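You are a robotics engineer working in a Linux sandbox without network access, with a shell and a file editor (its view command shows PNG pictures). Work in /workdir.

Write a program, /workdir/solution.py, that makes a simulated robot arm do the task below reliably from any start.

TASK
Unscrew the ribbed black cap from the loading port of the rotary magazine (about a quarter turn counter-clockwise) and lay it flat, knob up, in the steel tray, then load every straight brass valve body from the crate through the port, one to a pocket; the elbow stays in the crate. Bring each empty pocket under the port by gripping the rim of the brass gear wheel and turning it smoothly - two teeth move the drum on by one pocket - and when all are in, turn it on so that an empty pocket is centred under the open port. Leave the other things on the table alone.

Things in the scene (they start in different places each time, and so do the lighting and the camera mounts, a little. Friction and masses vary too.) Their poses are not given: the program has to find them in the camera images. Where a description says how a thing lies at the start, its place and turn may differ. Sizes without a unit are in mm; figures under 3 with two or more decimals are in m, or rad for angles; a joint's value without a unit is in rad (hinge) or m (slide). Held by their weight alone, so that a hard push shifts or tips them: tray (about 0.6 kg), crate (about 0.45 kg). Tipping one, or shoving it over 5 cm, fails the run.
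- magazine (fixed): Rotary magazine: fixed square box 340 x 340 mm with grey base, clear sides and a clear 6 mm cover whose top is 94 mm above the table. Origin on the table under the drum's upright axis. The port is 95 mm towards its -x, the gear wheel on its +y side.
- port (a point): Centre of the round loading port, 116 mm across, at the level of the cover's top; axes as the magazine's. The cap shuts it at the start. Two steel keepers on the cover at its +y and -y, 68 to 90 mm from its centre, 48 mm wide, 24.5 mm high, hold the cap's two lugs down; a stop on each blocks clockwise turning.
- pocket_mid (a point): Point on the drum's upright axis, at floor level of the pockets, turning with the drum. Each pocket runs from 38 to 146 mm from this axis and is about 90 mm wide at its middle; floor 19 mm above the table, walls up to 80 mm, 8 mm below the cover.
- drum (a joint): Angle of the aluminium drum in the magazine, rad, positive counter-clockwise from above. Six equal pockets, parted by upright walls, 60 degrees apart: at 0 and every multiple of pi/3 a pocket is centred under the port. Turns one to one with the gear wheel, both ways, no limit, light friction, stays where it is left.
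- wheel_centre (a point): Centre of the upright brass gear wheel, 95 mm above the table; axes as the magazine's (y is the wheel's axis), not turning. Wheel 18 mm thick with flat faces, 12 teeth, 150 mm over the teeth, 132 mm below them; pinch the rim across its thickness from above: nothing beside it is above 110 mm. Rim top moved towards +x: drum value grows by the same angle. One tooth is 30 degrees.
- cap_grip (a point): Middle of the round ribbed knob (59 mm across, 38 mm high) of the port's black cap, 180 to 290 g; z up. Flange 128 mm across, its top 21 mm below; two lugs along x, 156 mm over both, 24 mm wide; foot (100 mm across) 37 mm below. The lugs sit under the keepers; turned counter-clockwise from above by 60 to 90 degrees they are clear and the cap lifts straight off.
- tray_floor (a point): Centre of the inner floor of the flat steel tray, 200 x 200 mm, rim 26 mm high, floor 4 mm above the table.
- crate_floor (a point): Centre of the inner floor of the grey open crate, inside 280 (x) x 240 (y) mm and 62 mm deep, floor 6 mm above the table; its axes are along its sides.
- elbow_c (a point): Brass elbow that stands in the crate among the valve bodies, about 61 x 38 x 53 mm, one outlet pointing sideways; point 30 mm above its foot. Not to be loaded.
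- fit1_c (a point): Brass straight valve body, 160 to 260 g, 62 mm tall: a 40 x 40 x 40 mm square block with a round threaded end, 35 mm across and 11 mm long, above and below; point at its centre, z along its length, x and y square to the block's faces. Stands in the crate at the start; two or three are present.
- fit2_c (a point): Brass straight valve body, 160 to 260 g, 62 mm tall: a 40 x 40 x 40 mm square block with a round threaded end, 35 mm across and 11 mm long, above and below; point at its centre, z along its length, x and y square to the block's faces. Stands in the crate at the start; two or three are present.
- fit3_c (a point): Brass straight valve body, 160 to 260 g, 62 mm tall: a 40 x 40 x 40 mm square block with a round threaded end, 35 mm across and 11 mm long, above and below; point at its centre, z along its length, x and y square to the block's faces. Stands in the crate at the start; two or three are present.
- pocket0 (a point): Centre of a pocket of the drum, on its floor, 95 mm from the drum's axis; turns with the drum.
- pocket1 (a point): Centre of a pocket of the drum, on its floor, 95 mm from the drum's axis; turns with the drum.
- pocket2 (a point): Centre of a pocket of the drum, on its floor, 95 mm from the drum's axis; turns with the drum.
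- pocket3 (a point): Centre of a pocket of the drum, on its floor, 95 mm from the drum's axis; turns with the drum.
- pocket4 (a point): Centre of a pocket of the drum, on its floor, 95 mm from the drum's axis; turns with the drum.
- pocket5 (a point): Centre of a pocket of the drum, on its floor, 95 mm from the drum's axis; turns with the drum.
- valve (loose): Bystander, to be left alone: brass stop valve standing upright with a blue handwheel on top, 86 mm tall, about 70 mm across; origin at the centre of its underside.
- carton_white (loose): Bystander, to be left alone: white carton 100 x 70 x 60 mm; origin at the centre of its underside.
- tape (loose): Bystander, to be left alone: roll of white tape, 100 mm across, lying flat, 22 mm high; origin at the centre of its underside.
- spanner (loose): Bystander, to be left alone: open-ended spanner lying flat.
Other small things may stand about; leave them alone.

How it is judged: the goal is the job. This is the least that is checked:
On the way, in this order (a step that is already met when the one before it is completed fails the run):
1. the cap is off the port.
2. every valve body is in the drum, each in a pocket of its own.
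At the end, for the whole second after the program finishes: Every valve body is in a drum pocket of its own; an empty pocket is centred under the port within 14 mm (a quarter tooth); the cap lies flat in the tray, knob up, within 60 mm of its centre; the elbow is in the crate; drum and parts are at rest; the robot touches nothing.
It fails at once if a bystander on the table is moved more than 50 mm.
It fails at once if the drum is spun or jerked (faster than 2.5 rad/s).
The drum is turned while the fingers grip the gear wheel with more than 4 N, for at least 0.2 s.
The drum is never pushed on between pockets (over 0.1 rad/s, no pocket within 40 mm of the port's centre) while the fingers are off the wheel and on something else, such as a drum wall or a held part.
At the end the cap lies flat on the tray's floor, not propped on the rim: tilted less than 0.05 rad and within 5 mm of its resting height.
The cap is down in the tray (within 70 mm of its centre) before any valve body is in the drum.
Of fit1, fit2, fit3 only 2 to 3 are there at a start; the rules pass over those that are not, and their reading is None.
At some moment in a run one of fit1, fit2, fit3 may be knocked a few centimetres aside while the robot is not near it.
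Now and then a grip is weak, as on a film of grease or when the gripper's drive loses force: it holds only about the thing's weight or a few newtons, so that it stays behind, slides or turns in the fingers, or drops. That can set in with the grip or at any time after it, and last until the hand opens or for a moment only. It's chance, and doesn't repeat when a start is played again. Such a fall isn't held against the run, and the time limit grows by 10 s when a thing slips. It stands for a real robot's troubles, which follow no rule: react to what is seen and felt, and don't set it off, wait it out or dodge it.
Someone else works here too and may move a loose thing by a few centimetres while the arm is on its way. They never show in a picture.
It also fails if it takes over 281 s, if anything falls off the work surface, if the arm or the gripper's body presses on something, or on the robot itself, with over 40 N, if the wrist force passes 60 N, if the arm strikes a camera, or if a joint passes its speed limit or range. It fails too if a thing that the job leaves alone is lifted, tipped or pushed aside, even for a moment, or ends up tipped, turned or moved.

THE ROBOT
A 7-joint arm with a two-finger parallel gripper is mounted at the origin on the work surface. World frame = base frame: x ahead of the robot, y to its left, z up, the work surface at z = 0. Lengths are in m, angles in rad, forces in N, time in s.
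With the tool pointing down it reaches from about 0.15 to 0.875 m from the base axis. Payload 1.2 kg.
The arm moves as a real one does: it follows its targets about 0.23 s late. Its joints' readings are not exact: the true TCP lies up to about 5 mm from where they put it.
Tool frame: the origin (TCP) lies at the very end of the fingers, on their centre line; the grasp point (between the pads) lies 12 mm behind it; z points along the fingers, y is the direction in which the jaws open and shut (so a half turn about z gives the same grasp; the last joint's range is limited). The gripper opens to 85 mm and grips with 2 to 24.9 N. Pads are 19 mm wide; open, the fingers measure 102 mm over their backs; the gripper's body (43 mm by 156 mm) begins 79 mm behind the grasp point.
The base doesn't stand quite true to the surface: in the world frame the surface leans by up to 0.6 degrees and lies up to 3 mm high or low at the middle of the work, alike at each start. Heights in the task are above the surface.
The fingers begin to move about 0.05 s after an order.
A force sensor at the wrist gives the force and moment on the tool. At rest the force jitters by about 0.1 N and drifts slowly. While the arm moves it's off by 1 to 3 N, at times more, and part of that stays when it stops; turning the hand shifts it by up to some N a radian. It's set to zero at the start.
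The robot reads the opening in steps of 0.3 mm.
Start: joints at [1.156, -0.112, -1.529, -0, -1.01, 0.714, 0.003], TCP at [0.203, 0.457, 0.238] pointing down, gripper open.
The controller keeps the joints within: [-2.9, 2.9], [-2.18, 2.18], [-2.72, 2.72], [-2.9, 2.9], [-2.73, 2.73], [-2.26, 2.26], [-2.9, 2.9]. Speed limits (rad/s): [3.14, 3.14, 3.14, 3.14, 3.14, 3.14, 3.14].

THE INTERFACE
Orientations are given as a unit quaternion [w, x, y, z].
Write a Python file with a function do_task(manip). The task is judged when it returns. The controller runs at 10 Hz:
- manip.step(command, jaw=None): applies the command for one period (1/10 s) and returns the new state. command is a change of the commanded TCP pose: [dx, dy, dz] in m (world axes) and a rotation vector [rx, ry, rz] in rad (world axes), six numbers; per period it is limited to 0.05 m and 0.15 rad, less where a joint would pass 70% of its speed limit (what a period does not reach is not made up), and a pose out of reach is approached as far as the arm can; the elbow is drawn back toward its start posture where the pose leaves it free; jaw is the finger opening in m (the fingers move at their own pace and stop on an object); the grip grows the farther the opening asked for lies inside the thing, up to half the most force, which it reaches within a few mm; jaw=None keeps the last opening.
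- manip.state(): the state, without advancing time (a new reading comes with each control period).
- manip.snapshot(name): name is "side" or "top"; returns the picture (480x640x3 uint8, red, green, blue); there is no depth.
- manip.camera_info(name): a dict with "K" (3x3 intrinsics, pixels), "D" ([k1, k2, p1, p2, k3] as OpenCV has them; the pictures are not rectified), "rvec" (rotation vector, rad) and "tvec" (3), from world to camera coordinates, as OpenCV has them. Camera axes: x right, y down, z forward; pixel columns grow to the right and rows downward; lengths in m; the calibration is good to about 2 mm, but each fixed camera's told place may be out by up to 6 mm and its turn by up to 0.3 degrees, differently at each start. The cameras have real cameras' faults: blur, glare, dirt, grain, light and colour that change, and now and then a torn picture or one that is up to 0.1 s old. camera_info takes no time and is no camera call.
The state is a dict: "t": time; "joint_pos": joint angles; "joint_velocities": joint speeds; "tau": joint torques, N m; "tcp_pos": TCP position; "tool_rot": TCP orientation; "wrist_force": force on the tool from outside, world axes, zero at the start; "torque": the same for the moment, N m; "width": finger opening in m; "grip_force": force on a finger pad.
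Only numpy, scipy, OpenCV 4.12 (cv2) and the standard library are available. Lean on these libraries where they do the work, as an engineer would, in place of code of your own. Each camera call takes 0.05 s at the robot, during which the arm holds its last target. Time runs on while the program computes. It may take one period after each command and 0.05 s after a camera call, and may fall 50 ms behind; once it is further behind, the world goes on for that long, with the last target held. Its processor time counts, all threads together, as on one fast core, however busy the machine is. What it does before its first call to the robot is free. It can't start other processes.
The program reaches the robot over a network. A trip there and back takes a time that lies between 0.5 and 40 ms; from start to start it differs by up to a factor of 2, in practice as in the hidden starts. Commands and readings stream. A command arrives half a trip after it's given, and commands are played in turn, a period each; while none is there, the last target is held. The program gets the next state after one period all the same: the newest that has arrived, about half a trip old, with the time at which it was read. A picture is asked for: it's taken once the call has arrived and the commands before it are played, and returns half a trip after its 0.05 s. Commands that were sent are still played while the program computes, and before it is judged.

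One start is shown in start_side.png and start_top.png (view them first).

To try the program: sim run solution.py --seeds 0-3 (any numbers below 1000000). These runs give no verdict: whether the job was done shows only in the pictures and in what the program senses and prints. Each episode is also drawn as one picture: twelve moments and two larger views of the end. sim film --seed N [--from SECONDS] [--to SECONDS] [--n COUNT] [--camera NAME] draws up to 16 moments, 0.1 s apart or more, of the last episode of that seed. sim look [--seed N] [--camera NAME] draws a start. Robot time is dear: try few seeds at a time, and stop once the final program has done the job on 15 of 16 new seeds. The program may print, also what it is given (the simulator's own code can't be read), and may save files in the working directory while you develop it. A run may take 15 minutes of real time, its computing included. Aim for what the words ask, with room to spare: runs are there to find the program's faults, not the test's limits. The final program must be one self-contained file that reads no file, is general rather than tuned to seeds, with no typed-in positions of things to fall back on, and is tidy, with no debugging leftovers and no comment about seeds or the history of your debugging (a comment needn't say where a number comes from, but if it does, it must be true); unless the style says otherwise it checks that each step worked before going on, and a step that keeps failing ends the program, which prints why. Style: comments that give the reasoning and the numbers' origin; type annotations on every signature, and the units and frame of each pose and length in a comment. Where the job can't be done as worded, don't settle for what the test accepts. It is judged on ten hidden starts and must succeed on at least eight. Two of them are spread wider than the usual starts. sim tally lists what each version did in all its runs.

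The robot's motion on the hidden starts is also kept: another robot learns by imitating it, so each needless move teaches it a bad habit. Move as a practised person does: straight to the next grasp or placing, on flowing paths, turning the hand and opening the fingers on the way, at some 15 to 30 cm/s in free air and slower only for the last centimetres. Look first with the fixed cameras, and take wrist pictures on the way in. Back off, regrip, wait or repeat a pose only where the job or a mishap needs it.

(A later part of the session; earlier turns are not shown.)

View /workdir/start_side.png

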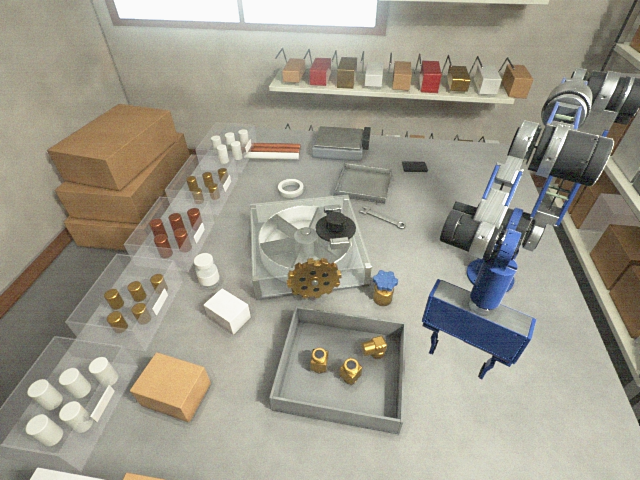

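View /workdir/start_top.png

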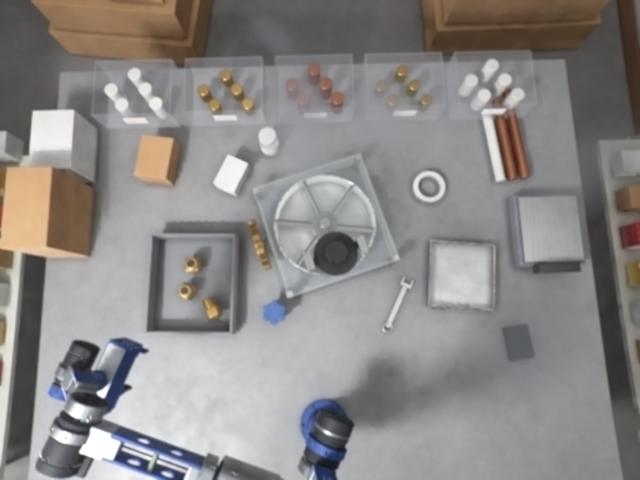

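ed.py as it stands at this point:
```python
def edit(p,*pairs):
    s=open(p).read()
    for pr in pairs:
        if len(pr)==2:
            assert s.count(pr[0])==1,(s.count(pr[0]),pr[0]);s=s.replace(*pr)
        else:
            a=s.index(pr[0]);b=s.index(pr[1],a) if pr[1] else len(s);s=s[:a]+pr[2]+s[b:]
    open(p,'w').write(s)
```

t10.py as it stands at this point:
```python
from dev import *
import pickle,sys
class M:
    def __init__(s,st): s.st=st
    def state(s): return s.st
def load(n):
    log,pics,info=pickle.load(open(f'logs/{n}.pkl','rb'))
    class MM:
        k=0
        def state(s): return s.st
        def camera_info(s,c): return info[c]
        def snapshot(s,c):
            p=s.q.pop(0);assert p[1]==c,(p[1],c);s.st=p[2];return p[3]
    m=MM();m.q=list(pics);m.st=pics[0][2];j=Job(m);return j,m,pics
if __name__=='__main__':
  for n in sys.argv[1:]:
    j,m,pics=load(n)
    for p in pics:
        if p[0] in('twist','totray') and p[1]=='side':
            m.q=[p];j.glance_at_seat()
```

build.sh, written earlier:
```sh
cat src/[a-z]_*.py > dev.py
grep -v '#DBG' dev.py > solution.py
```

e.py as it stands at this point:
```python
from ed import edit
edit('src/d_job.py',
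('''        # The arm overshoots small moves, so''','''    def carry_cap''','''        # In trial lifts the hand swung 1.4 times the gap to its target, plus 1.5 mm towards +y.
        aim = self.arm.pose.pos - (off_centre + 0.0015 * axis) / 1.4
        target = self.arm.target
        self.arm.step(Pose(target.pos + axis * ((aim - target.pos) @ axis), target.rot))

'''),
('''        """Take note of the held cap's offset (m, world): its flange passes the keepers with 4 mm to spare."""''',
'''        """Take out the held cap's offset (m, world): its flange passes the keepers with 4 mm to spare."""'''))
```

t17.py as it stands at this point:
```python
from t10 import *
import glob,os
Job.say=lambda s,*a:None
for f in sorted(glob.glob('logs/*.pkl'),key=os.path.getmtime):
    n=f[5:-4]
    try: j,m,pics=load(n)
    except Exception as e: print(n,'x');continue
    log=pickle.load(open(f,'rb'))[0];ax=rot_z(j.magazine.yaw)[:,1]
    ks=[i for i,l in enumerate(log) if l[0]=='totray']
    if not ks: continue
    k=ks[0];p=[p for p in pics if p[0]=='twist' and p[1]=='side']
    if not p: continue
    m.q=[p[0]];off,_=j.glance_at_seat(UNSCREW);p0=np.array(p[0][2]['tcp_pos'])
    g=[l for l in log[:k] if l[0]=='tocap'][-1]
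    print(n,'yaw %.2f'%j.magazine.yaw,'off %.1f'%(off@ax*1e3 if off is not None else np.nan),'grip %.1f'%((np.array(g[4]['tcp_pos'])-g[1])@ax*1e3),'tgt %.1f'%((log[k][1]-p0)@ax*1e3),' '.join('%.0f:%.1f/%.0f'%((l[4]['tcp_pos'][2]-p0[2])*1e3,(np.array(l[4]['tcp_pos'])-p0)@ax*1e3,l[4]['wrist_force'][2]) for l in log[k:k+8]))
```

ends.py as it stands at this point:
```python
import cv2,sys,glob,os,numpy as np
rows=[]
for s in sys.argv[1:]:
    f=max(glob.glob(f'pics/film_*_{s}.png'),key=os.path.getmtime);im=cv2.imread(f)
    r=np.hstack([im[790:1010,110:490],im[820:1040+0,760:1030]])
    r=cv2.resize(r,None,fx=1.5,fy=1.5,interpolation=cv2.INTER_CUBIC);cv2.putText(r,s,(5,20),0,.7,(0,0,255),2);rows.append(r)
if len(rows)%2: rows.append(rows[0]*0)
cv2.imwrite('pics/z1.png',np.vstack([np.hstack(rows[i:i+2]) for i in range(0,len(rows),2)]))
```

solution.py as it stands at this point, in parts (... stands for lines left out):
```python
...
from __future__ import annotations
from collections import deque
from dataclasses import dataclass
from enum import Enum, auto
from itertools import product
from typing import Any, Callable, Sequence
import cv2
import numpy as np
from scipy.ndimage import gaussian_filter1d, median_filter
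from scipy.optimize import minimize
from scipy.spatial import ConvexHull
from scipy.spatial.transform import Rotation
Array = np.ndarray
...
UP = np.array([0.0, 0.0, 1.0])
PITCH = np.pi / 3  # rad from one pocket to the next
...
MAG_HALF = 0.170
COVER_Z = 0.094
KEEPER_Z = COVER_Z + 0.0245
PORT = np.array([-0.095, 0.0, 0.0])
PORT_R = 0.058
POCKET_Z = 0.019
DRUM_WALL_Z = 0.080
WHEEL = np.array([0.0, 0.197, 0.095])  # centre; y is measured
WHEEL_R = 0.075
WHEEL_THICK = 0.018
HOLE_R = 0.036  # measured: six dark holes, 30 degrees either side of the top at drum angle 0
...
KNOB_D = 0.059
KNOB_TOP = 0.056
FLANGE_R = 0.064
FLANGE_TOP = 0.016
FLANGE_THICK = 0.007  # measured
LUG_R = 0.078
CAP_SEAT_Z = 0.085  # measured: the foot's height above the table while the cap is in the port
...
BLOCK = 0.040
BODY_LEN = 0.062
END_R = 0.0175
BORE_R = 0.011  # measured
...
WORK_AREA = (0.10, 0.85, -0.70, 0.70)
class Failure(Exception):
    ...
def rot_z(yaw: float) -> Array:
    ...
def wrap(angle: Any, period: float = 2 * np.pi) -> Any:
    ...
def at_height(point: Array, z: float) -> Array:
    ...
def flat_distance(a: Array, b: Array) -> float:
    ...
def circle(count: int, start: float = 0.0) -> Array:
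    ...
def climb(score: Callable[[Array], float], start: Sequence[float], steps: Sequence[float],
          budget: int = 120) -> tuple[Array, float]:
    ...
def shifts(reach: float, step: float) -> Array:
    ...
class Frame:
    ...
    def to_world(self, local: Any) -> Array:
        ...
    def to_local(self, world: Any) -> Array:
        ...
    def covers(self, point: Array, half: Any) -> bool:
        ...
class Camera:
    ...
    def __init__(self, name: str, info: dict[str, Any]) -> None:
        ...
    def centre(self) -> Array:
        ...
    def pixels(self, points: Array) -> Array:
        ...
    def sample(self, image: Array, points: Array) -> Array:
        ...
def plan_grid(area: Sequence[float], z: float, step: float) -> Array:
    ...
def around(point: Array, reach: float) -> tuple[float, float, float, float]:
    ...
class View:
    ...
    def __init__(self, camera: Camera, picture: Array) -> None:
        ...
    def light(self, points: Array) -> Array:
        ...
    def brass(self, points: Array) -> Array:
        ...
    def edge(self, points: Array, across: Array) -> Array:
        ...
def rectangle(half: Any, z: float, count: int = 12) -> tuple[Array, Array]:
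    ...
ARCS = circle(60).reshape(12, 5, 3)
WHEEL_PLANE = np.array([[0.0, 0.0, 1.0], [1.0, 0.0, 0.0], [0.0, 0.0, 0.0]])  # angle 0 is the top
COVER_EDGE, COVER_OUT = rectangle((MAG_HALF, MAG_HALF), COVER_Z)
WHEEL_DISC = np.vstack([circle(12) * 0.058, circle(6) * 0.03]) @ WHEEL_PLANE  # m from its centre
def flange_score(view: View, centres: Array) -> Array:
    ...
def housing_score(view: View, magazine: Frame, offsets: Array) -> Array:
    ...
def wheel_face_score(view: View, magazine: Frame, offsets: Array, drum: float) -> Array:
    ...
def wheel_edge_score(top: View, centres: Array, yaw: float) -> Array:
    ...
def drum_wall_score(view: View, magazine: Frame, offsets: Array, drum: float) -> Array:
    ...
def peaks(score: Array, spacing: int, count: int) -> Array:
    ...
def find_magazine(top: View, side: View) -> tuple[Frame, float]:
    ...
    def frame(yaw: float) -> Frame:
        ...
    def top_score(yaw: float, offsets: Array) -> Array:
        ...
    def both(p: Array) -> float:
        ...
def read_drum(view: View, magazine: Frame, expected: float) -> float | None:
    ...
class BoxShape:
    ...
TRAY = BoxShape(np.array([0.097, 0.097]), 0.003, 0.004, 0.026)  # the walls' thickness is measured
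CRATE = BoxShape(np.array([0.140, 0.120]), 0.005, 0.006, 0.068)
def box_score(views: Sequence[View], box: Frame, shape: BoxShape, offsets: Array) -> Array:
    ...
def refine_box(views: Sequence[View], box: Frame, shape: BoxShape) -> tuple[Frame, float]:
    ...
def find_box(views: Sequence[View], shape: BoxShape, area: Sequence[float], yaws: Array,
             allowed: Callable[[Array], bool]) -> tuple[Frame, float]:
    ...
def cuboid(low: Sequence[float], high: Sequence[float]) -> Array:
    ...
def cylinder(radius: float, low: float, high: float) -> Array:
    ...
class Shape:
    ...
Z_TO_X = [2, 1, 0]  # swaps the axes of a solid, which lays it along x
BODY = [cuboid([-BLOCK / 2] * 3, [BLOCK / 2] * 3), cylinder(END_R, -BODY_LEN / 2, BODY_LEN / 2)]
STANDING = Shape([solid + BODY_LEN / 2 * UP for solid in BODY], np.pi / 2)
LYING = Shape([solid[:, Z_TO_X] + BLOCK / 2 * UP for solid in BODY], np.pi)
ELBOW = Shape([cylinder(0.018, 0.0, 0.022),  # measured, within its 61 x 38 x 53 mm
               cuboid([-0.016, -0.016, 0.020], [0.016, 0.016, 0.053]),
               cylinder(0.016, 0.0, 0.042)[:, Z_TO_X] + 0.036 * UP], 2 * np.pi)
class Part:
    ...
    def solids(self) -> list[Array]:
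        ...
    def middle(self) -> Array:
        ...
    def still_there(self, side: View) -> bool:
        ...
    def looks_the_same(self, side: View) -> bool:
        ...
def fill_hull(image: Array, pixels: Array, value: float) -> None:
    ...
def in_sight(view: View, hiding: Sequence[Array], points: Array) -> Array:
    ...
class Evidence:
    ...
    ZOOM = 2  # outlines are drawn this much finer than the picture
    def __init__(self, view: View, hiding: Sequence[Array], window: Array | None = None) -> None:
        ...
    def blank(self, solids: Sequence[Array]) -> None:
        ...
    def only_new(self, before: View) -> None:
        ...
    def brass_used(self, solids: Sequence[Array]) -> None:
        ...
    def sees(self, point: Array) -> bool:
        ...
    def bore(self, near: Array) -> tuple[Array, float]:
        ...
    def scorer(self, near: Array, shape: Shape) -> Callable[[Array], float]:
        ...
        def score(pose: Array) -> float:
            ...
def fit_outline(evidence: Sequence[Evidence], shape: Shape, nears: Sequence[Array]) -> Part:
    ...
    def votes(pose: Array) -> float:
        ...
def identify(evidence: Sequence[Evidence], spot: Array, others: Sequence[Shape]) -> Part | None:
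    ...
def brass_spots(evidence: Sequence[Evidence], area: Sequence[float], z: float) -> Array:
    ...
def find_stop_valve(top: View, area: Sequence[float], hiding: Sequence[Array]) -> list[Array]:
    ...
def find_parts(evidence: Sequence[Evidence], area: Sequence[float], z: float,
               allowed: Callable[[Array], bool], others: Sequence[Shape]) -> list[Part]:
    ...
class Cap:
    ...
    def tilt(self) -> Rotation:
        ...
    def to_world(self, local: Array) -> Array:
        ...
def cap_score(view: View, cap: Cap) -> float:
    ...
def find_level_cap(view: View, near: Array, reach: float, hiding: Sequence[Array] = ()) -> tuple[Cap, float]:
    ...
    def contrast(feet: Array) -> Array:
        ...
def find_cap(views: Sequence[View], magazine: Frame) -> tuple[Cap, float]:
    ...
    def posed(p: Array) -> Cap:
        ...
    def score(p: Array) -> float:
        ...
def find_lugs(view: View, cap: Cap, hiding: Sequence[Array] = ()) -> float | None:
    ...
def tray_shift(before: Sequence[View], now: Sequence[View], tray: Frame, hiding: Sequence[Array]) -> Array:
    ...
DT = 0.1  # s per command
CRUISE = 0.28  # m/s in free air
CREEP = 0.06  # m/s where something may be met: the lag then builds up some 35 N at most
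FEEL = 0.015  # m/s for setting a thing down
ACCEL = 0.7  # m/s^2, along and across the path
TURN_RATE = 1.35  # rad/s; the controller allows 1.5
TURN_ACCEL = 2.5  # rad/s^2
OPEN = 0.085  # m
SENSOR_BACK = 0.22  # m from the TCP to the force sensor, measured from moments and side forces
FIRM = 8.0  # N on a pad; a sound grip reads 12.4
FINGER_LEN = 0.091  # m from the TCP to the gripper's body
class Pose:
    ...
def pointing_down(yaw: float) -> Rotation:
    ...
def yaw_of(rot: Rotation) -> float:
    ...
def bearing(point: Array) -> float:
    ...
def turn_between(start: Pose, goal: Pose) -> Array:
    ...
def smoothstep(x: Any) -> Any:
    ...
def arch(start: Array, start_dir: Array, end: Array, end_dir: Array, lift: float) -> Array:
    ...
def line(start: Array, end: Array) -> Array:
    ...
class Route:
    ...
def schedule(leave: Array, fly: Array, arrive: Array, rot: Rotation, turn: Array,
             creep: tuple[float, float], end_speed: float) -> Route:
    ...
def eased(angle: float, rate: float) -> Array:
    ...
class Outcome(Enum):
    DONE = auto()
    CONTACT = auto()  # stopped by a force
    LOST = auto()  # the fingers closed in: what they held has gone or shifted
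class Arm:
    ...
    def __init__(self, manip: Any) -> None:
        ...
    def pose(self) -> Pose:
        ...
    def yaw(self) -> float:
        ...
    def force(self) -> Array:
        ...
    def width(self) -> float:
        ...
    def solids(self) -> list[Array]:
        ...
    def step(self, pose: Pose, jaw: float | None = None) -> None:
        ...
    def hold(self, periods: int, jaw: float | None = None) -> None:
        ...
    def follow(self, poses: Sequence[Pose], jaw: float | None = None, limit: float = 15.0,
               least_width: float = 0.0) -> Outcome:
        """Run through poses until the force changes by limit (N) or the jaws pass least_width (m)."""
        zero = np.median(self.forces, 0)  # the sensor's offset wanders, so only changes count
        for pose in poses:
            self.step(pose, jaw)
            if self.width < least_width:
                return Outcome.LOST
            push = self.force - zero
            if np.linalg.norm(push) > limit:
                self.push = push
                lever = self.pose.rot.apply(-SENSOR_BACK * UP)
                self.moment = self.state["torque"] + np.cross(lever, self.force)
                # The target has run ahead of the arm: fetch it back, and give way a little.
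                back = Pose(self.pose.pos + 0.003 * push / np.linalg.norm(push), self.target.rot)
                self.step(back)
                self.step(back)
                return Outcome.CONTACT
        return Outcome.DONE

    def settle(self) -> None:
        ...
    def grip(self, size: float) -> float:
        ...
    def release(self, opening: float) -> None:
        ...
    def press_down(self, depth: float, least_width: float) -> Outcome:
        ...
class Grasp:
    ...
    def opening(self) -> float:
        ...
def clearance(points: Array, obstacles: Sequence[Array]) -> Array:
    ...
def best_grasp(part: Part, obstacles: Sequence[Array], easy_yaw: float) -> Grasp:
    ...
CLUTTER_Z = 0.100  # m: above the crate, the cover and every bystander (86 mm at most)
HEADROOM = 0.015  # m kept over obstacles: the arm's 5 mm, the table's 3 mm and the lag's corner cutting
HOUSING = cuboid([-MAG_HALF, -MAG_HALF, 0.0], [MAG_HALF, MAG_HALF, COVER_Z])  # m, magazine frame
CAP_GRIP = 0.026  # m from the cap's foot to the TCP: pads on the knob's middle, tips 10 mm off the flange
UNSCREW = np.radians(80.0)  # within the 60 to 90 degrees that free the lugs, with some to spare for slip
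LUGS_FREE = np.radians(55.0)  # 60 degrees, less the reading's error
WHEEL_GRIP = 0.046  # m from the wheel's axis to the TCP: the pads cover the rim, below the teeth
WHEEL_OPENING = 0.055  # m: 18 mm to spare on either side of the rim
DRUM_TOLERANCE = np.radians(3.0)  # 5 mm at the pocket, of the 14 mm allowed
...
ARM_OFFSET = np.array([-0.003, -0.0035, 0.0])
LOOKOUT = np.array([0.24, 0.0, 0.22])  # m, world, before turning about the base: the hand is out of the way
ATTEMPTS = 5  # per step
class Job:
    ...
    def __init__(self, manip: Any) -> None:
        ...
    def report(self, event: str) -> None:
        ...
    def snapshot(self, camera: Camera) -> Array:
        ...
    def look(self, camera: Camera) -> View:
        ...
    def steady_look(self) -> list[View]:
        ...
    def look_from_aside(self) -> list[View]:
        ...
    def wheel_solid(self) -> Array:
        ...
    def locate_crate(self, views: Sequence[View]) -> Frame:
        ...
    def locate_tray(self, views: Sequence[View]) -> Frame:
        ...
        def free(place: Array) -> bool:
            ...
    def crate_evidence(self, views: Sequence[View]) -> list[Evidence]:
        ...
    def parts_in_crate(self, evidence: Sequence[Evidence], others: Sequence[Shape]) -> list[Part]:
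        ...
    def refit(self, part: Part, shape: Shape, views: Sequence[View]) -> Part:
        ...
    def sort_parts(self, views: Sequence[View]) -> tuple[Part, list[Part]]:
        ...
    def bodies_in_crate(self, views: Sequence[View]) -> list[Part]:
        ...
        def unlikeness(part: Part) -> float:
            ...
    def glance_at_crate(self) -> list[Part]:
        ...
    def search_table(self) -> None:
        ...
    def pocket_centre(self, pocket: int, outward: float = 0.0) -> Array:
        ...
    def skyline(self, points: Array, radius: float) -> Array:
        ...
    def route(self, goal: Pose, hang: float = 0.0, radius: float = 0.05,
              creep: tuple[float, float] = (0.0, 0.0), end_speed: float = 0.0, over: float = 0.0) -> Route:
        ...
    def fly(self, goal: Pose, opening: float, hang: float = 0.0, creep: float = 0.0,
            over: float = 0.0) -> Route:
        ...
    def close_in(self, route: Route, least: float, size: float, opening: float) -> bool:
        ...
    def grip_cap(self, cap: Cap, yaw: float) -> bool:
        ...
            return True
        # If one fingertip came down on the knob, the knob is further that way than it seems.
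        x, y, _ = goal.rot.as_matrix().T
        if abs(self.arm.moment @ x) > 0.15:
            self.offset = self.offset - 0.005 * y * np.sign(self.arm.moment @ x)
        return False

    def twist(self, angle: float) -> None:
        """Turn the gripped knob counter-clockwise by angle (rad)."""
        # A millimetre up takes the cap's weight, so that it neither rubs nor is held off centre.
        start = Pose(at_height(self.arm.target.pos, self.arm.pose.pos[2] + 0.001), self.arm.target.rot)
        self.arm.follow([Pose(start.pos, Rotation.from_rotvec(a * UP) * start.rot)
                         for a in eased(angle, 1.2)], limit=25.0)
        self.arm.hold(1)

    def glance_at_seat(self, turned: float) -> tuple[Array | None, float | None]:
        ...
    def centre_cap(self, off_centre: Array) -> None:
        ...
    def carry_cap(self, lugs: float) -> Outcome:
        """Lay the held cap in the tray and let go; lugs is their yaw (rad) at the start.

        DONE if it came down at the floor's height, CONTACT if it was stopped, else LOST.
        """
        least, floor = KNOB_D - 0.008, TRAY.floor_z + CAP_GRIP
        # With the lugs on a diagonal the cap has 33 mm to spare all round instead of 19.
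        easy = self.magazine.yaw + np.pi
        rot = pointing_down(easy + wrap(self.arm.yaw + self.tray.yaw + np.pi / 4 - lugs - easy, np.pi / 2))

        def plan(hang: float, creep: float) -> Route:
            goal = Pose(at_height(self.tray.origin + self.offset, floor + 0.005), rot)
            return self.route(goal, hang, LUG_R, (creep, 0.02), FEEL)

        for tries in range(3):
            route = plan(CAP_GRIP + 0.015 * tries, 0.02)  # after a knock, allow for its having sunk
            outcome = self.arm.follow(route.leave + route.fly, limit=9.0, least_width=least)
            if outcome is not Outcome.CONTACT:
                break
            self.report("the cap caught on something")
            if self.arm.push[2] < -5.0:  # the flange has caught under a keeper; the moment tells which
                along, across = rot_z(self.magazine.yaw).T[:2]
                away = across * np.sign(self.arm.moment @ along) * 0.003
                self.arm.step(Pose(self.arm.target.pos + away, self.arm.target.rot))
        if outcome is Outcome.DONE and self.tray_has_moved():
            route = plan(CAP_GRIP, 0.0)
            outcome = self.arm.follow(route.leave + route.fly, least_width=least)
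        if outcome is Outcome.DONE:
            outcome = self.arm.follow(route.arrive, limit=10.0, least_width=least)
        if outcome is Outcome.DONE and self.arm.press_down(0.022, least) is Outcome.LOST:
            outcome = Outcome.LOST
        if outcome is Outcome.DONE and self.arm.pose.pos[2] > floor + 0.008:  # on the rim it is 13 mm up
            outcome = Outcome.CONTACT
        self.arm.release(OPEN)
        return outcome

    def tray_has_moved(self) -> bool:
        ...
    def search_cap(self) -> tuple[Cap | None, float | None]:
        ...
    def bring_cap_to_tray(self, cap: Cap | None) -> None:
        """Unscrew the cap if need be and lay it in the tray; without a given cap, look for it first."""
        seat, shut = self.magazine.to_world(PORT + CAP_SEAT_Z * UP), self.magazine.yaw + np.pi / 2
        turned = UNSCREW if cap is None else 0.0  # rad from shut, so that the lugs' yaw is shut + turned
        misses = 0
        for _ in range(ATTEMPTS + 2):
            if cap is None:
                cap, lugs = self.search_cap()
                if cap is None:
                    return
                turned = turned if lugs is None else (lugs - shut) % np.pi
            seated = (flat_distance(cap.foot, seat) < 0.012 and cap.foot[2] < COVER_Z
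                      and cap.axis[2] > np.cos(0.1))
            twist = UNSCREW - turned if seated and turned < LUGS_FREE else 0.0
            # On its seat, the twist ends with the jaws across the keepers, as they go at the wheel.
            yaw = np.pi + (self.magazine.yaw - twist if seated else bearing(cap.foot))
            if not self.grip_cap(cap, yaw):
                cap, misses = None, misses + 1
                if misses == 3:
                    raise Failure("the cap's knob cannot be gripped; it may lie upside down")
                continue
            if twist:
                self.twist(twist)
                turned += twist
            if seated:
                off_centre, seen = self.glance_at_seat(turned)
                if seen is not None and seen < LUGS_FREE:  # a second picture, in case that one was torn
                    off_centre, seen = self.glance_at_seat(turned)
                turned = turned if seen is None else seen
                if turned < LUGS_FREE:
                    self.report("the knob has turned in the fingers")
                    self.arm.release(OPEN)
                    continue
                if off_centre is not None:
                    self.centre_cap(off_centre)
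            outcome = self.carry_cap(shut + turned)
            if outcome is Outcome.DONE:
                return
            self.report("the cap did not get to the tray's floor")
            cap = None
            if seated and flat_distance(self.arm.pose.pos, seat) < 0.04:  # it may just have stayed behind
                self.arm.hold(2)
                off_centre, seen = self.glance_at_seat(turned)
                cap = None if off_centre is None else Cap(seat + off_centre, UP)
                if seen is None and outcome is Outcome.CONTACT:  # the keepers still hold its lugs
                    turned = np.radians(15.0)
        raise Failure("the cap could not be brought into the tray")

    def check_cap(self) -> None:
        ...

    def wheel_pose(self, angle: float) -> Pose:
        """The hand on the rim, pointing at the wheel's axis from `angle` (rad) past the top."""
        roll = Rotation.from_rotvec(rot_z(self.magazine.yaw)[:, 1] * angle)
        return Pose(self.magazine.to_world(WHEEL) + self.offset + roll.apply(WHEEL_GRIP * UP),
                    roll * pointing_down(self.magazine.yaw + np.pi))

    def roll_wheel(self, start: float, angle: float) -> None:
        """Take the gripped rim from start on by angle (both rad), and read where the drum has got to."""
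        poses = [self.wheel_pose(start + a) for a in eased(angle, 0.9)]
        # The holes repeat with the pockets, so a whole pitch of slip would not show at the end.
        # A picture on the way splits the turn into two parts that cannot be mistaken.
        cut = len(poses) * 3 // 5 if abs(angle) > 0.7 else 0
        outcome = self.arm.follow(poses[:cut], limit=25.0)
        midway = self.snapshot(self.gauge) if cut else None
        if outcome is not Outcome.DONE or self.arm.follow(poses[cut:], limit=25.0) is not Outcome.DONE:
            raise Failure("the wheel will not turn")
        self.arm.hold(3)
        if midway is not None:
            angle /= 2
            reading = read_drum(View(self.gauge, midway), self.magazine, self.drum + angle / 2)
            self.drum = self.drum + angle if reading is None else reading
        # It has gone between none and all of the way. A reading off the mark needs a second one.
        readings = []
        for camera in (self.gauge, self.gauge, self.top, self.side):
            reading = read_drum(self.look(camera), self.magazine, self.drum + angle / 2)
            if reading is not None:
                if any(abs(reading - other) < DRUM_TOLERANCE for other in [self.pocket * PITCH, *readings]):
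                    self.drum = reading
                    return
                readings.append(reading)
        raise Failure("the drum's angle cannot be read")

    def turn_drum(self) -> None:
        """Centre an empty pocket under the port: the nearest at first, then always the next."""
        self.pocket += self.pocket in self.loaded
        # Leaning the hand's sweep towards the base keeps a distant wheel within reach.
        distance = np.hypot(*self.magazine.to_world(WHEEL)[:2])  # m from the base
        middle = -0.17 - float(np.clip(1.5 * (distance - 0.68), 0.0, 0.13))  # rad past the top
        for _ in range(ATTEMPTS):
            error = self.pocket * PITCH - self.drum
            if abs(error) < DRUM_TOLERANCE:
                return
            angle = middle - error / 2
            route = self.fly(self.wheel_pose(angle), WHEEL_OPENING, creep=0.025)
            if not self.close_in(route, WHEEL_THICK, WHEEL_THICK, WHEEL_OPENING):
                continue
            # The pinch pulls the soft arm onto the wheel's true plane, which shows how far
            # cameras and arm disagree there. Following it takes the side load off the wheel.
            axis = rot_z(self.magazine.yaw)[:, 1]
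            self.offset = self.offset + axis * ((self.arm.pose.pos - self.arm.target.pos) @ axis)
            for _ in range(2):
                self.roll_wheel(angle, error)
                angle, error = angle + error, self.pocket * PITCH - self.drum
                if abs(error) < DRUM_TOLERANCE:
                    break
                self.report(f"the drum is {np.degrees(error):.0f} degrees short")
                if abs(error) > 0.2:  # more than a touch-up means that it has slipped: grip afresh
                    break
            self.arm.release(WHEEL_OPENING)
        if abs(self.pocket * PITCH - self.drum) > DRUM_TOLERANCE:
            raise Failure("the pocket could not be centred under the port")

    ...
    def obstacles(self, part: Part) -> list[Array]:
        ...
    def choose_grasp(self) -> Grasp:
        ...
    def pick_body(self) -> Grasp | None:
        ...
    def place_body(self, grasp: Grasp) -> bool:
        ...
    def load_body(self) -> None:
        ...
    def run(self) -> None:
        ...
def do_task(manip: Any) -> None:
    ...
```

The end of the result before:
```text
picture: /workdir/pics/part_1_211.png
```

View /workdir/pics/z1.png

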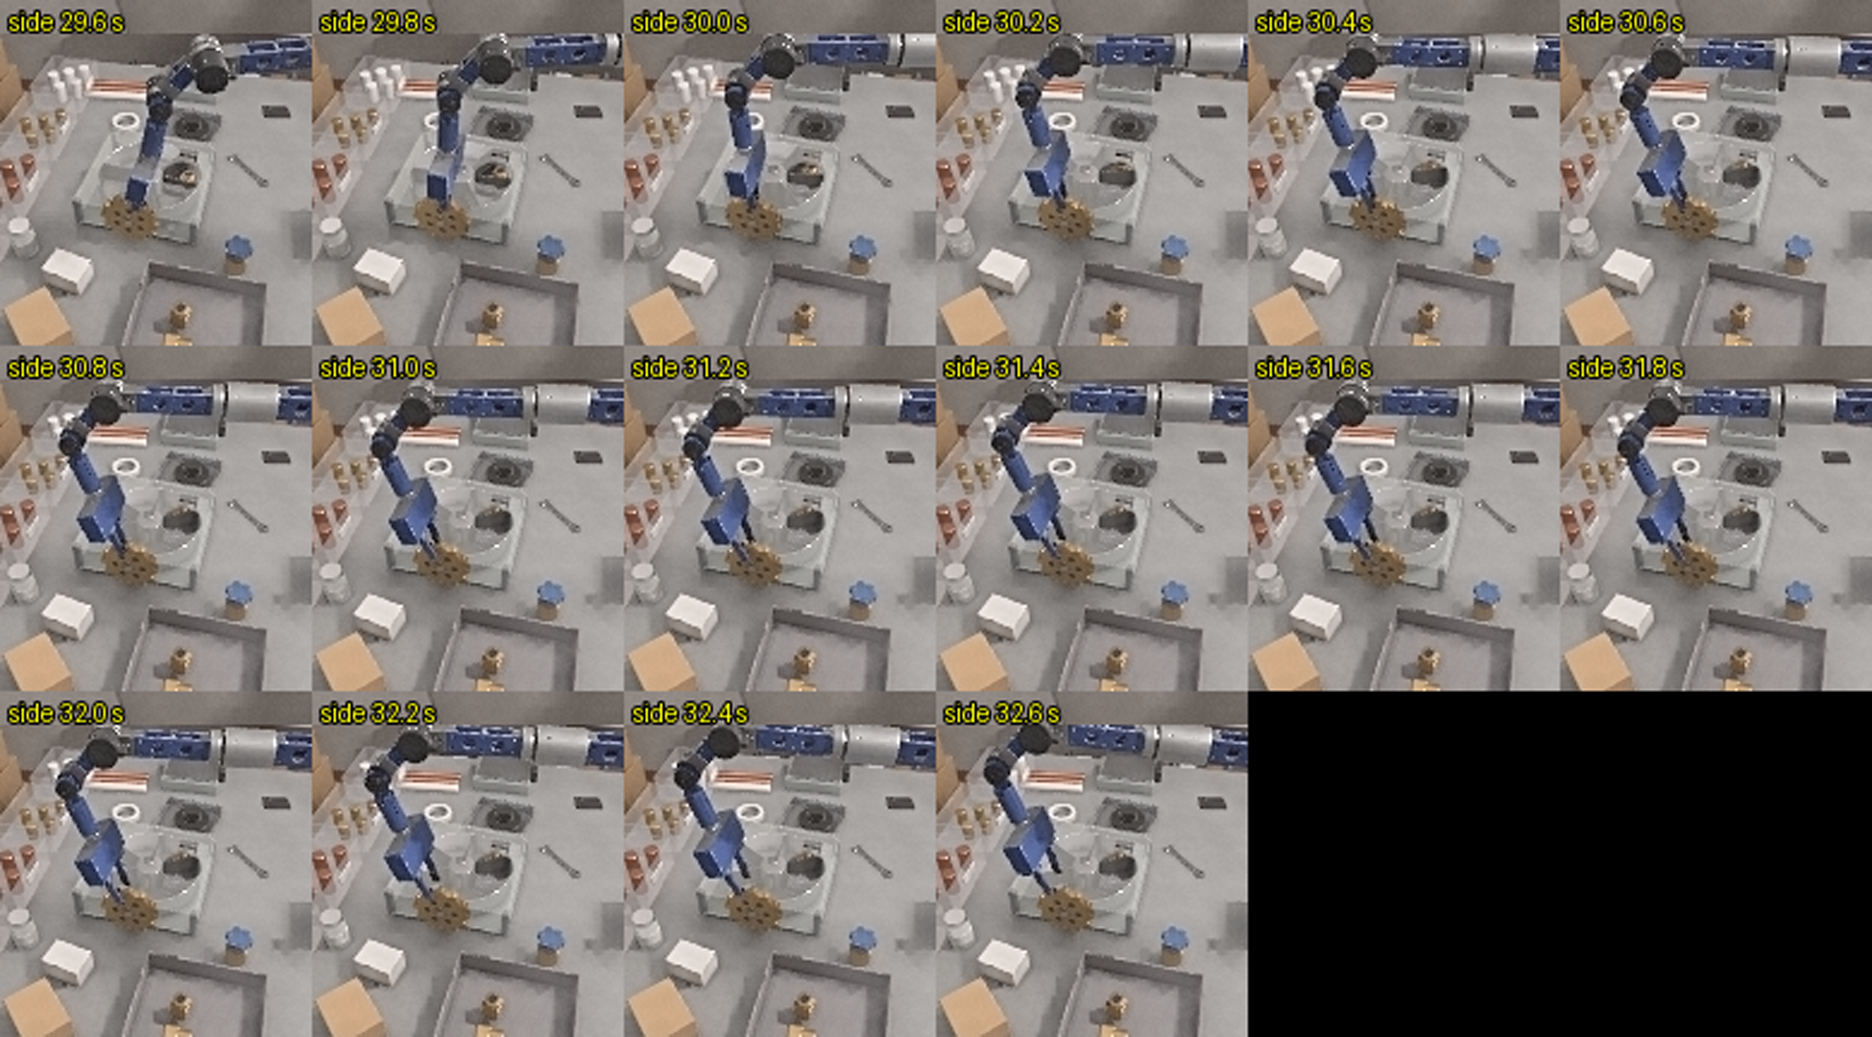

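```bash
cd /workdir && cat > e.py <<'E'
from ed import edit
edit('src/c_arm.py',
('''            if np.linalg.norm(push) > limit:
''','''            if min(np.linalg.norm(push), 2 * np.linalg.norm(self.force)) > limit:  # not a load that has gone
'''))
edit('src/d_job.py',
('''angle: float) -> None:
        """Take the gripped rim from start on by angle (both rad), and read where the drum has got to."""''',
'''angle: float) -> Outcome:
        """Take the gripped rim from start on by angle (both rad), and read where the drum has got to."""'''),
('''        if outcome is not Outcome.DONE or self.arm.follow(poses[cut:], limit=25.0) is not Outcome.DONE:
            raise Failure("the wheel will not turn")
''','''        if outcome is Outcome.DONE:
            outcome = self.arm.follow(poses[cut:], limit=25.0)
'''),
('''                    self.drum = reading
                    return
''','''                    self.drum = reading
                    return outcome
'''),
('                self.roll_wheel(angle, error)\n','                outcome = self.roll_wheel(angle, error)\n'),
('''                if abs(error) > 0.2:  # more than a touch-up means that it has slipped: grip afresh
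''','''                if abs(error) > 0.2 or outcome is Outcome.CONTACT:  # slipped or strained: grip afresh
'''))
E
python3 e.py; sh build.sh; awk 'length>110' solution.py
cat > t18.py <<'E'
from t10 import *
import glob,os
Job.say=lambda s,*a:None
for f in sorted(glob.glob('logs/*.pkl'),key=os.path.getmtime):
    n=f[5:-4]
    try: j,m,pics=load(n)
    except Exception as e: continue
    log=pickle.load(open(f,'rb'))[0];o=[]
    for p in pics:
        if p[0]=='roll' and p[1]=='top':
            r=read_drum(View(j.top,p[3]),j.magazine,0.);o.append('%.1f/%.2f'%(np.degrees(r or np.nan),read_drum.fit))
    F=[np.linalg.norm(l[4]['wrist_force']) for l in log if l[0]=='roll']
    print(n,'%.2f'%j.magazine.yaw,o,'Fmax %.1f'%max(F+[0]))
fs={s:cv2.imread(max(glob.glob(f'pics/film_*_{s}.png'),key=os.path.getmtime)) for s in range(100,140)}
for h in('h_3de55d','h_4711d5','h_56c7af','h_9fdb16','h_5b72d8'):
    d=pickle.load(open(f'data/{h}.pkl','rb'));c=Camera('top',d['top_info'])
    g=lambda im:(lambda x:x-cv2.GaussianBlur(x,(0,0),4))(cv2.resize(cv2.cvtColor(im,cv2.COLOR_BGR2GRAY),(320,240),interpolation=cv2.INTER_AREA).astype(np.float32))
    a=g(d['top'][0])[60:180,50:270]
    sc={s:cv2.matchTemplate(g(im[-450:,:600]),a,cv2.TM_CCOEFF_NORMED).max() for s,im in fs.items()}
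    print(h,[(s,round(float(sc[s]),2)) for s in sorted(sc,key=sc.get)[-2:]])
E
python3 t18.py
```

```text
33ff7 -0.07 ['-0.8/0.86'] Fmax 13.3
1757d 0.11 ['-1.5/0.90'] Fmax 10.8
2f8b6 0.12 ['-0.6/0.96'] Fmax 9.8
21ba5 0.44 ['-0.6/0.86'] Fmax 9.6
bba87 -0.51 ['0.4/0.89'] Fmax 9.5
06977 0.21 ['-0.5/0.97'] Fmax 7.1
4140d 0.12 ['0.2/0.90'] Fmax 5.9
3aa25 0.30 [] Fmax 0.0
c9c5c -0.39 ['0.8/0.85'] Fmax 7.1
97837 0.02 [] Fmax 0.0
3f037 0.20 ['-0.0/0.77'] Fmax 14.3
62406 0.34 ['-0.2/0.98'] Fmax 10.2
f5146 0.34 ['-0.3/0.99'] Fmax 10.0
d80cc -0.03 ['0.9/0.95'] Fmax 9.2
Traceback (most recent call last):
  File "/workdir/t18.py", line 14, in <module>
    fs={s:cv2.imread(max(glob.glob(f'pics/film_*_{s}.png'),key=os.path.getmtime)) for s in range(100,140)}
                     ~~~^^^^^^^^^^^^^^^^^^^^^^^^^^^^^^^^^^^^^^^^^^^^^^^^^^^^^^^^
ValueError: max() iterable argument is empty
```

```bash
cd /workdir && ls -tr --time-style=full-iso data/h_*.pkl | cat -n | grep -E "3de55d|4711d5|56c7af|9fdb16|5b72d8"; grep -n -B3 -E "3de55d|9fdb16" out*.txt | head; cat grab.py; sim look --seed 100 --camera top
```

```text
     6	data/h_5b72d8.pkl
    24	data/h_4711d5.pkl
    25	data/h_9fdb16.pkl
    28	data/h_56c7af.pkl
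    35	data/h_3de55d.pkl
import numpy as np, pickle, time, os
def do_task(manip):
    d={'state':manip.state()}
    for c in('top','side'):
        d[c+'_info']=manip.camera_info(c)
        d[c]=[]
    for i in range(3):
        for c in('top','side'):
            d[c].append(manip.snapshot(c))

    pickle.dump(d,open('data/h_%s.pkl'%os.urandom(3).hex(),'wb'))
picture: /workdir/pics/look_3.png
```

```bash
cd /workdir && for s in 123 124 134; do sim look --seed $s --camera side; done; python3 - <<'E'
import cv2,pickle,glob,os,numpy as np
ls=sorted(glob.glob('pics/look_*.png'),key=os.path.getmtime)[-3:]
a=[cv2.resize(cv2.imread(f),(480,360)) for f in ls]
b=[cv2.resize(pickle.load(open(f'data/h_{h}.pkl','rb'))['side'][0][...,::-1],(480,360)) for h in('4711d5','9fdb16','3de55d')]
cv2.imwrite('pics/z1.png',np.vstack([np.hstack(a),np.hstack(b)]))
E
```

View /workdir/pics/z1.png

```text
picture: /workdir/pics/look_4.png
picture: /workdir/pics/look_5.png
picture: /workdir/pics/look_6.png
```

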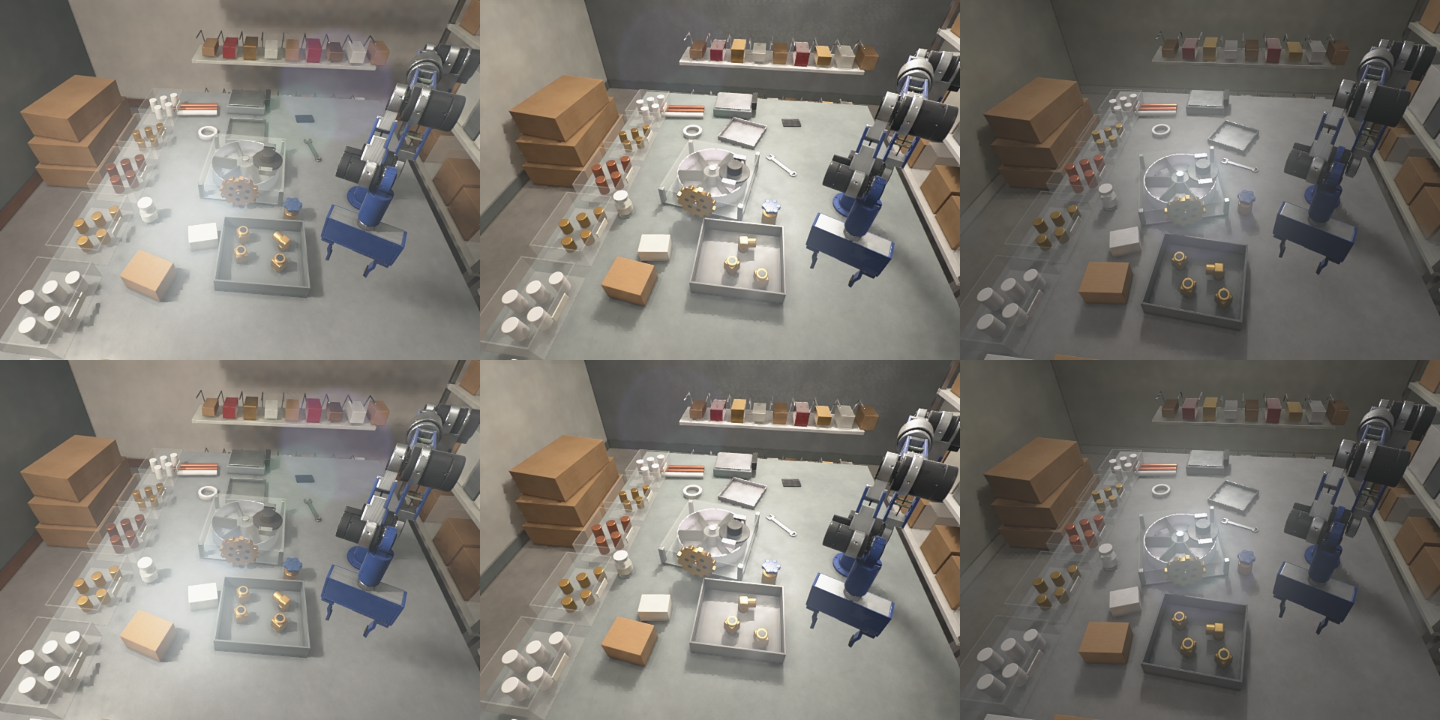

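```bash
cd /workdir && (sim run dev.py --seeds 123-124; sim run dev.py --seeds 134) 2>&1 | cut -c1-210; python3 ends.py 123 124 134
```

View /workdir/pics/z1.png

```text
seed 123: ran (58.82 s, 0.62 s of it while the program computed)
  peaks (forces smoothed over 0.04 s; joint_speed as a share of its limit): {'wrist_N': 10.18, 'joint_speed': 0.46}; upsets: ['tray was moved 18 mm at 8.9 s', 'fit3 knocked at 56.0 s']
  printed:
    0.7 cratefit 0.942
    0.8 cratefit 0.461
    0.9 trayfit 0.658
    0.9 parts [(0.18, 359), (2.51, 245), (2.31, 100), (2.32, 88)]
    0.9 mag [ 0.5059 -0.0972  0.    ] -0.034 0.408 5.333 shift [0.0017 0.0028 0.    ] crate [0.4113 0.318  0.    ] tray [ 0.5344 -0.4207  0.    ] 3
    5.4 grip 0.059 12.491
    7.5 seat [0.0006 0.0011 0.    ] 0.181 0.119 lugs 81.964 0.203
    7.5 centre [-0.004  -0.0047  0.1135] [-0.003  -0.0048  0.    ]
    9.9 tray [ 0.0151 -0.0059  0.    ] (np.float32(2.9648037), np.float32(-1.0358031), array([15, -6]))
      9.9 s: the tray has been moved
    11.7 cap down Outcome.DONE 0.002
    16.0 grip 0.018 12.405
    16.0 offset -5.291
    17.4 drum 0.083 0.764
    17.6 cap check [ 0.0036 -0.0018  0.004 ] 0.148
    17.7 seen 3
    17.7 grasp [0.4821 0.3303 0.006 ] 195.239 0.040 0.026 True
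    19.3 last [(array([0., 0., 0.]), 0)] 2 3
    20.8 grip 0.040 12.301
    24.8 body down Outcome.CONTACT 0.001 0.040
    28.0 grip 0.018 12.430
    28.0 offset -5.534
    30.2 mid 23.358 0.651
    30.2 drum 59.148 0.723
    30.5 seen 2
    30.5 grasp [0.4824 0.2515 0.006 ] 188.160 0.040 0.020 True
    31.9 last [(array([0., 0., 0.]), 0)] 2 2
    33.5 grip 0.043 11.475
    37.3 body down Outcome.CONTACT 0.001 0.043
    40.5 grip 0.018 12.384
    40.5 offset -5.541
    42.7 mid 83.373 0.608
    42.7 drum 119.496 0.705
    43.0 seen 1
    43.0 grasp [0.3523 0.3478 0.006 ] 147.133 0.040 0.024 True
    44.9 last [(array([0., 0., 0.]), 0)] 1 1
    46.6 grip 0.042 11.845
    50.7 body down Outcome.CONTACT 0.001 0.042
    53.9 grip 0.018 12.398
    53.9 offset -5.537
    56.1 mid 143.285 0.601
    56.1 drum 179.410 0.656
    56.4 cap check [ 0.003  -0.0014  0.004 ] 0.155
    57.2 left 0 nan
    done: 3 valve bodies loaded, an empty pocket 1 mm off centre
    log ff736
seed 124: ran (58.58 s, 1.23 s of it while the program computed)
  peaks (forces smoothed over 0.04 s; joint_speed as a share of its limit): {'wrist_N': 27.14, 'joint_speed': 0.43}; upsets: ['fit2 knocked at 25.6 s']
  printed:
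    0.7 cratefit 0.499
    0.8 cratefit 0.937
    0.9 trayfit 0.857
    0.9 parts [(1.03, 104), (0.62, 98), (1.89, 62)]
    0.9 mag [ 0.5803 -0.0494  0.    ] -0.159 -0.262 6.435 shift [ 0.0089 -0.0016  0.    ] crate [0.4342 0.3186 0.    ] tray [ 0.476  -0.4377  0.    ] 2
    5.5 grip 0.059 12.497
    7.6 seat [ 0.013  -0.0245  0.    ] 0.129 0.123 lugs None 0.000
    7.6 centre [-0.0164  0.0204  0.1135] [0.0004 0.0177 0.    ]
    8.3 snag [ 0.8765 -6.7687 -8.3303] [ 0.0125 -0.0327 -0.035 ]
      8.3 s: the cap caught on something
    9.2 snag [  1.77     5.0217 -13.1537] [-0.4723  0.1377 -0.0005]
      9.2 s: the cap caught on something
    11.8 tray [0. 0. 0.] (np.float32(9.391314), np.float32(9.391314), array([0, 0]))
    13.1 cap down Outcome.DONE 0.013
     13.3 s: the cap did not get to the tray's floor
     13.3 s: looking for the cap
    16.5 cap found [ 0.4842 -0.4226  0.0011] [-0.1255  0.1128  0.9857] 0.690 [ 0.476  -0.4377  0.    ]
     19.2 s: no hold was got
     19.3 s: looking for the cap
    22.2 cap found [ 0.4837 -0.425   0.0023] [-0.0134 -0.0129  0.9998] 0.698 [ 0.476  -0.4377  0.    ]
     25.1 s: no hold was got
     25.8 s: no hold was got
    27.1 grip 0.018 12.137
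    27.1 offset -6.068
    28.2 drum 6.065 0.537
    28.3 drum 6.158 0.536
     28.2 s: the drum is -6 degrees short
    29.2 drum 2.717 0.537
    29.5 cap check [0.0083 0.0135 0.004 ] 0.298
    29.5 seen 2
    29.5 grasp [0.4563 0.349  0.006 ] 144.916 0.040 0.027 True
    31.2 last [(array([0., 0., 0.]), 0)] 2 2
    32.8 grip 0.041 12.126
    36.8 body down Outcome.CONTACT 0.001 0.041
    40.0 grip 0.018 12.398
    40.0 offset -6.260
    42.0 mid 26.088 0.478
    42.1 drum 58.659 0.522
    42.3 seen 1
    42.3 grasp [0.3128 0.4015 0.006 ] 173.312 0.040 0.005 True
    44.7 last [(array([0., 0., 0.]), 0)] 1 1
    46.3 grip 0.044 11.130
    50.5 body down Outcome.CONTACT 0.002 0.044
    53.7 grip 0.018 12.388
    53.7 offset -6.269
    55.8 mid 82.050 0.498
    55.9 drum 119.456 0.523
    56.1 cap check [0.0082 0.0135 0.004 ] 0.288
    57.0 left 0 119.351
    done: 2 valve bodies loaded, an empty pocket 1 mm off centre
    log 0c66e
seed 123 drawn, picture: /workdir/pics/film_85_123.png
seed 124 drawn, picture: /workdir/pics/film_85_124.png
2 run
seed 134: ran (81.13 s, 0.86 s of it while the program computed)
  peaks (forces smoothed over 0.04 s; joint_speed as a share of its limit): {'wrist_N': 18.61, 'joint_speed': 0.34}; upsets: ['tray was moved 31 mm at 9.1 s', 'fit2 knocked at 9.4 s']
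  printed:
    0.7 cratefit 0.526
    0.8 cratefit 0.813
    0.9 trayfit 0.831
    0.9 parts [(0.46, 327), (2.58, 163), (2.37, 76), (2.74, 125)]
    0.9 mag [0.5843 0.009  0.    ] 0.265 0.131 4.191 shift [ 0.0012 -0.0023  0.    ] crate [0.4672 0.4117 0.    ] tray [ 0.376  -0.3841  0.    ] 3
    5.1 grip 0.059 12.483
    7.2 seat [ 0.0033 -0.0006  0.    ] 0.074 0.160 lugs None 0.055
    7.2 centre [-0.0074 -0.0027  0.1136] [-0.0035 -0.0017  0.    ]
    9.7 tray [-0.029  -0.0132  0.    ] (np.float32(5.5930448), np.float32(-1.696825), array([-21, -24]))
      9.7 s: the tray has been moved
    11.8 cap down Outcome.DONE 0.001
    16.5 grip 0.018 12.378
    16.5 offset -1.577
    17.4 drum 12.983 0.855
    17.5 drum 13.190 0.865
     17.4 s: the drum is -13 degrees short
    19.7 grip 0.018 12.412
    19.7 offset -1.591
    20.8 drum 0.213 0.945
    21.1 cap check [-0.0059 -0.0014  0.004 ] 0.267
    21.1 seen 3
    21.1 grasp [0.4936 0.4478 0.006 ] 174.312 0.040 0.038 True
    22.9 last [(array([0., 0., 0.]), 0)] 3 3
    24.5 grip 0.041 12.200
    28.6 body down Outcome.CONTACT 0.001 0.041
    31.8 grip 0.018 12.449
    31.8 offset -1.342
    34.0 mid 21.091 0.858
    34.0 drum 58.811 0.950
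    34.3 seen 2
    34.3 grasp [0.3825 0.4717 0.006 ] 229.584 0.040 0.021 True
    36.2 last [(array([0., 0., 0.]), 0)] 2 2
    37.8 grip 0.041 12.055
    42.0 body down Outcome.CONTACT 0.002 0.041
    45.4 grip 0.018 12.368
    45.4 offset -1.365
    47.6 mid 80.323 0.810
    47.6 drum 119.369 0.879
    47.9 seen 1
    47.9 grasp [0.5781 0.345  0.006 ] 192.569 0.040 0.007 True
    49.2 last [(array([0., 0., 0.]), 0)] 1 1
     50.2 s: no hold was got
    50.3 seen 0
     50.3 s: looking for the valve bodies
    53.3 grasp [0.5788 0.3462 0.006 ] 198.481 0.040 0.000 True
    55.3 last [(array([0., 0., 0.]), 0)] 1 1
     56.3 s: no hold was got
    56.4 seen 0
     56.4 s: looking for the valve bodies
    59.4 grasp [0.5848 0.3365 0.006 ] 200.149 0.040 -0.001 True
    61.5 last [(array([0., 0., 0.]), 0)] 1 1
     62.3 s: no hold was got
    62.4 seen 0
     62.4 s: looking for the valve bodies
    65.2 grasp [0.5834 0.3367 0.006 ] 200.031 0.040 -0.002 True
    67.3 last [(array([0., 0., 0.]), 0)] 1 1
     68.1 s: no hold was got
    68.2 seen 0
     68.2 s: looking for the valve bodies
    71.0 grasp [0.5838 0.3363 0.006 ] 200.038 0.040 -0.002 True
    73.1 last [(array([0., 0., 0.]), 0)] 1 1
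     73.9 s: no hold was got
    74.0 seen 0
     74.0 s: looking for the valve bodies
    76.9 grasp [0.5834 0.3367 0.006 ] 200.151 0.040 -0.002 True
    78.9 last [(array([0., 0., 0.]), 0)] 1 1
     79.7 s: no hold was got
    stopped: a valve body could not be found or brought into the drum
    log 7e965
seed 134 drawn, picture: /workdir/pics/film_86_134.png
1 run
```

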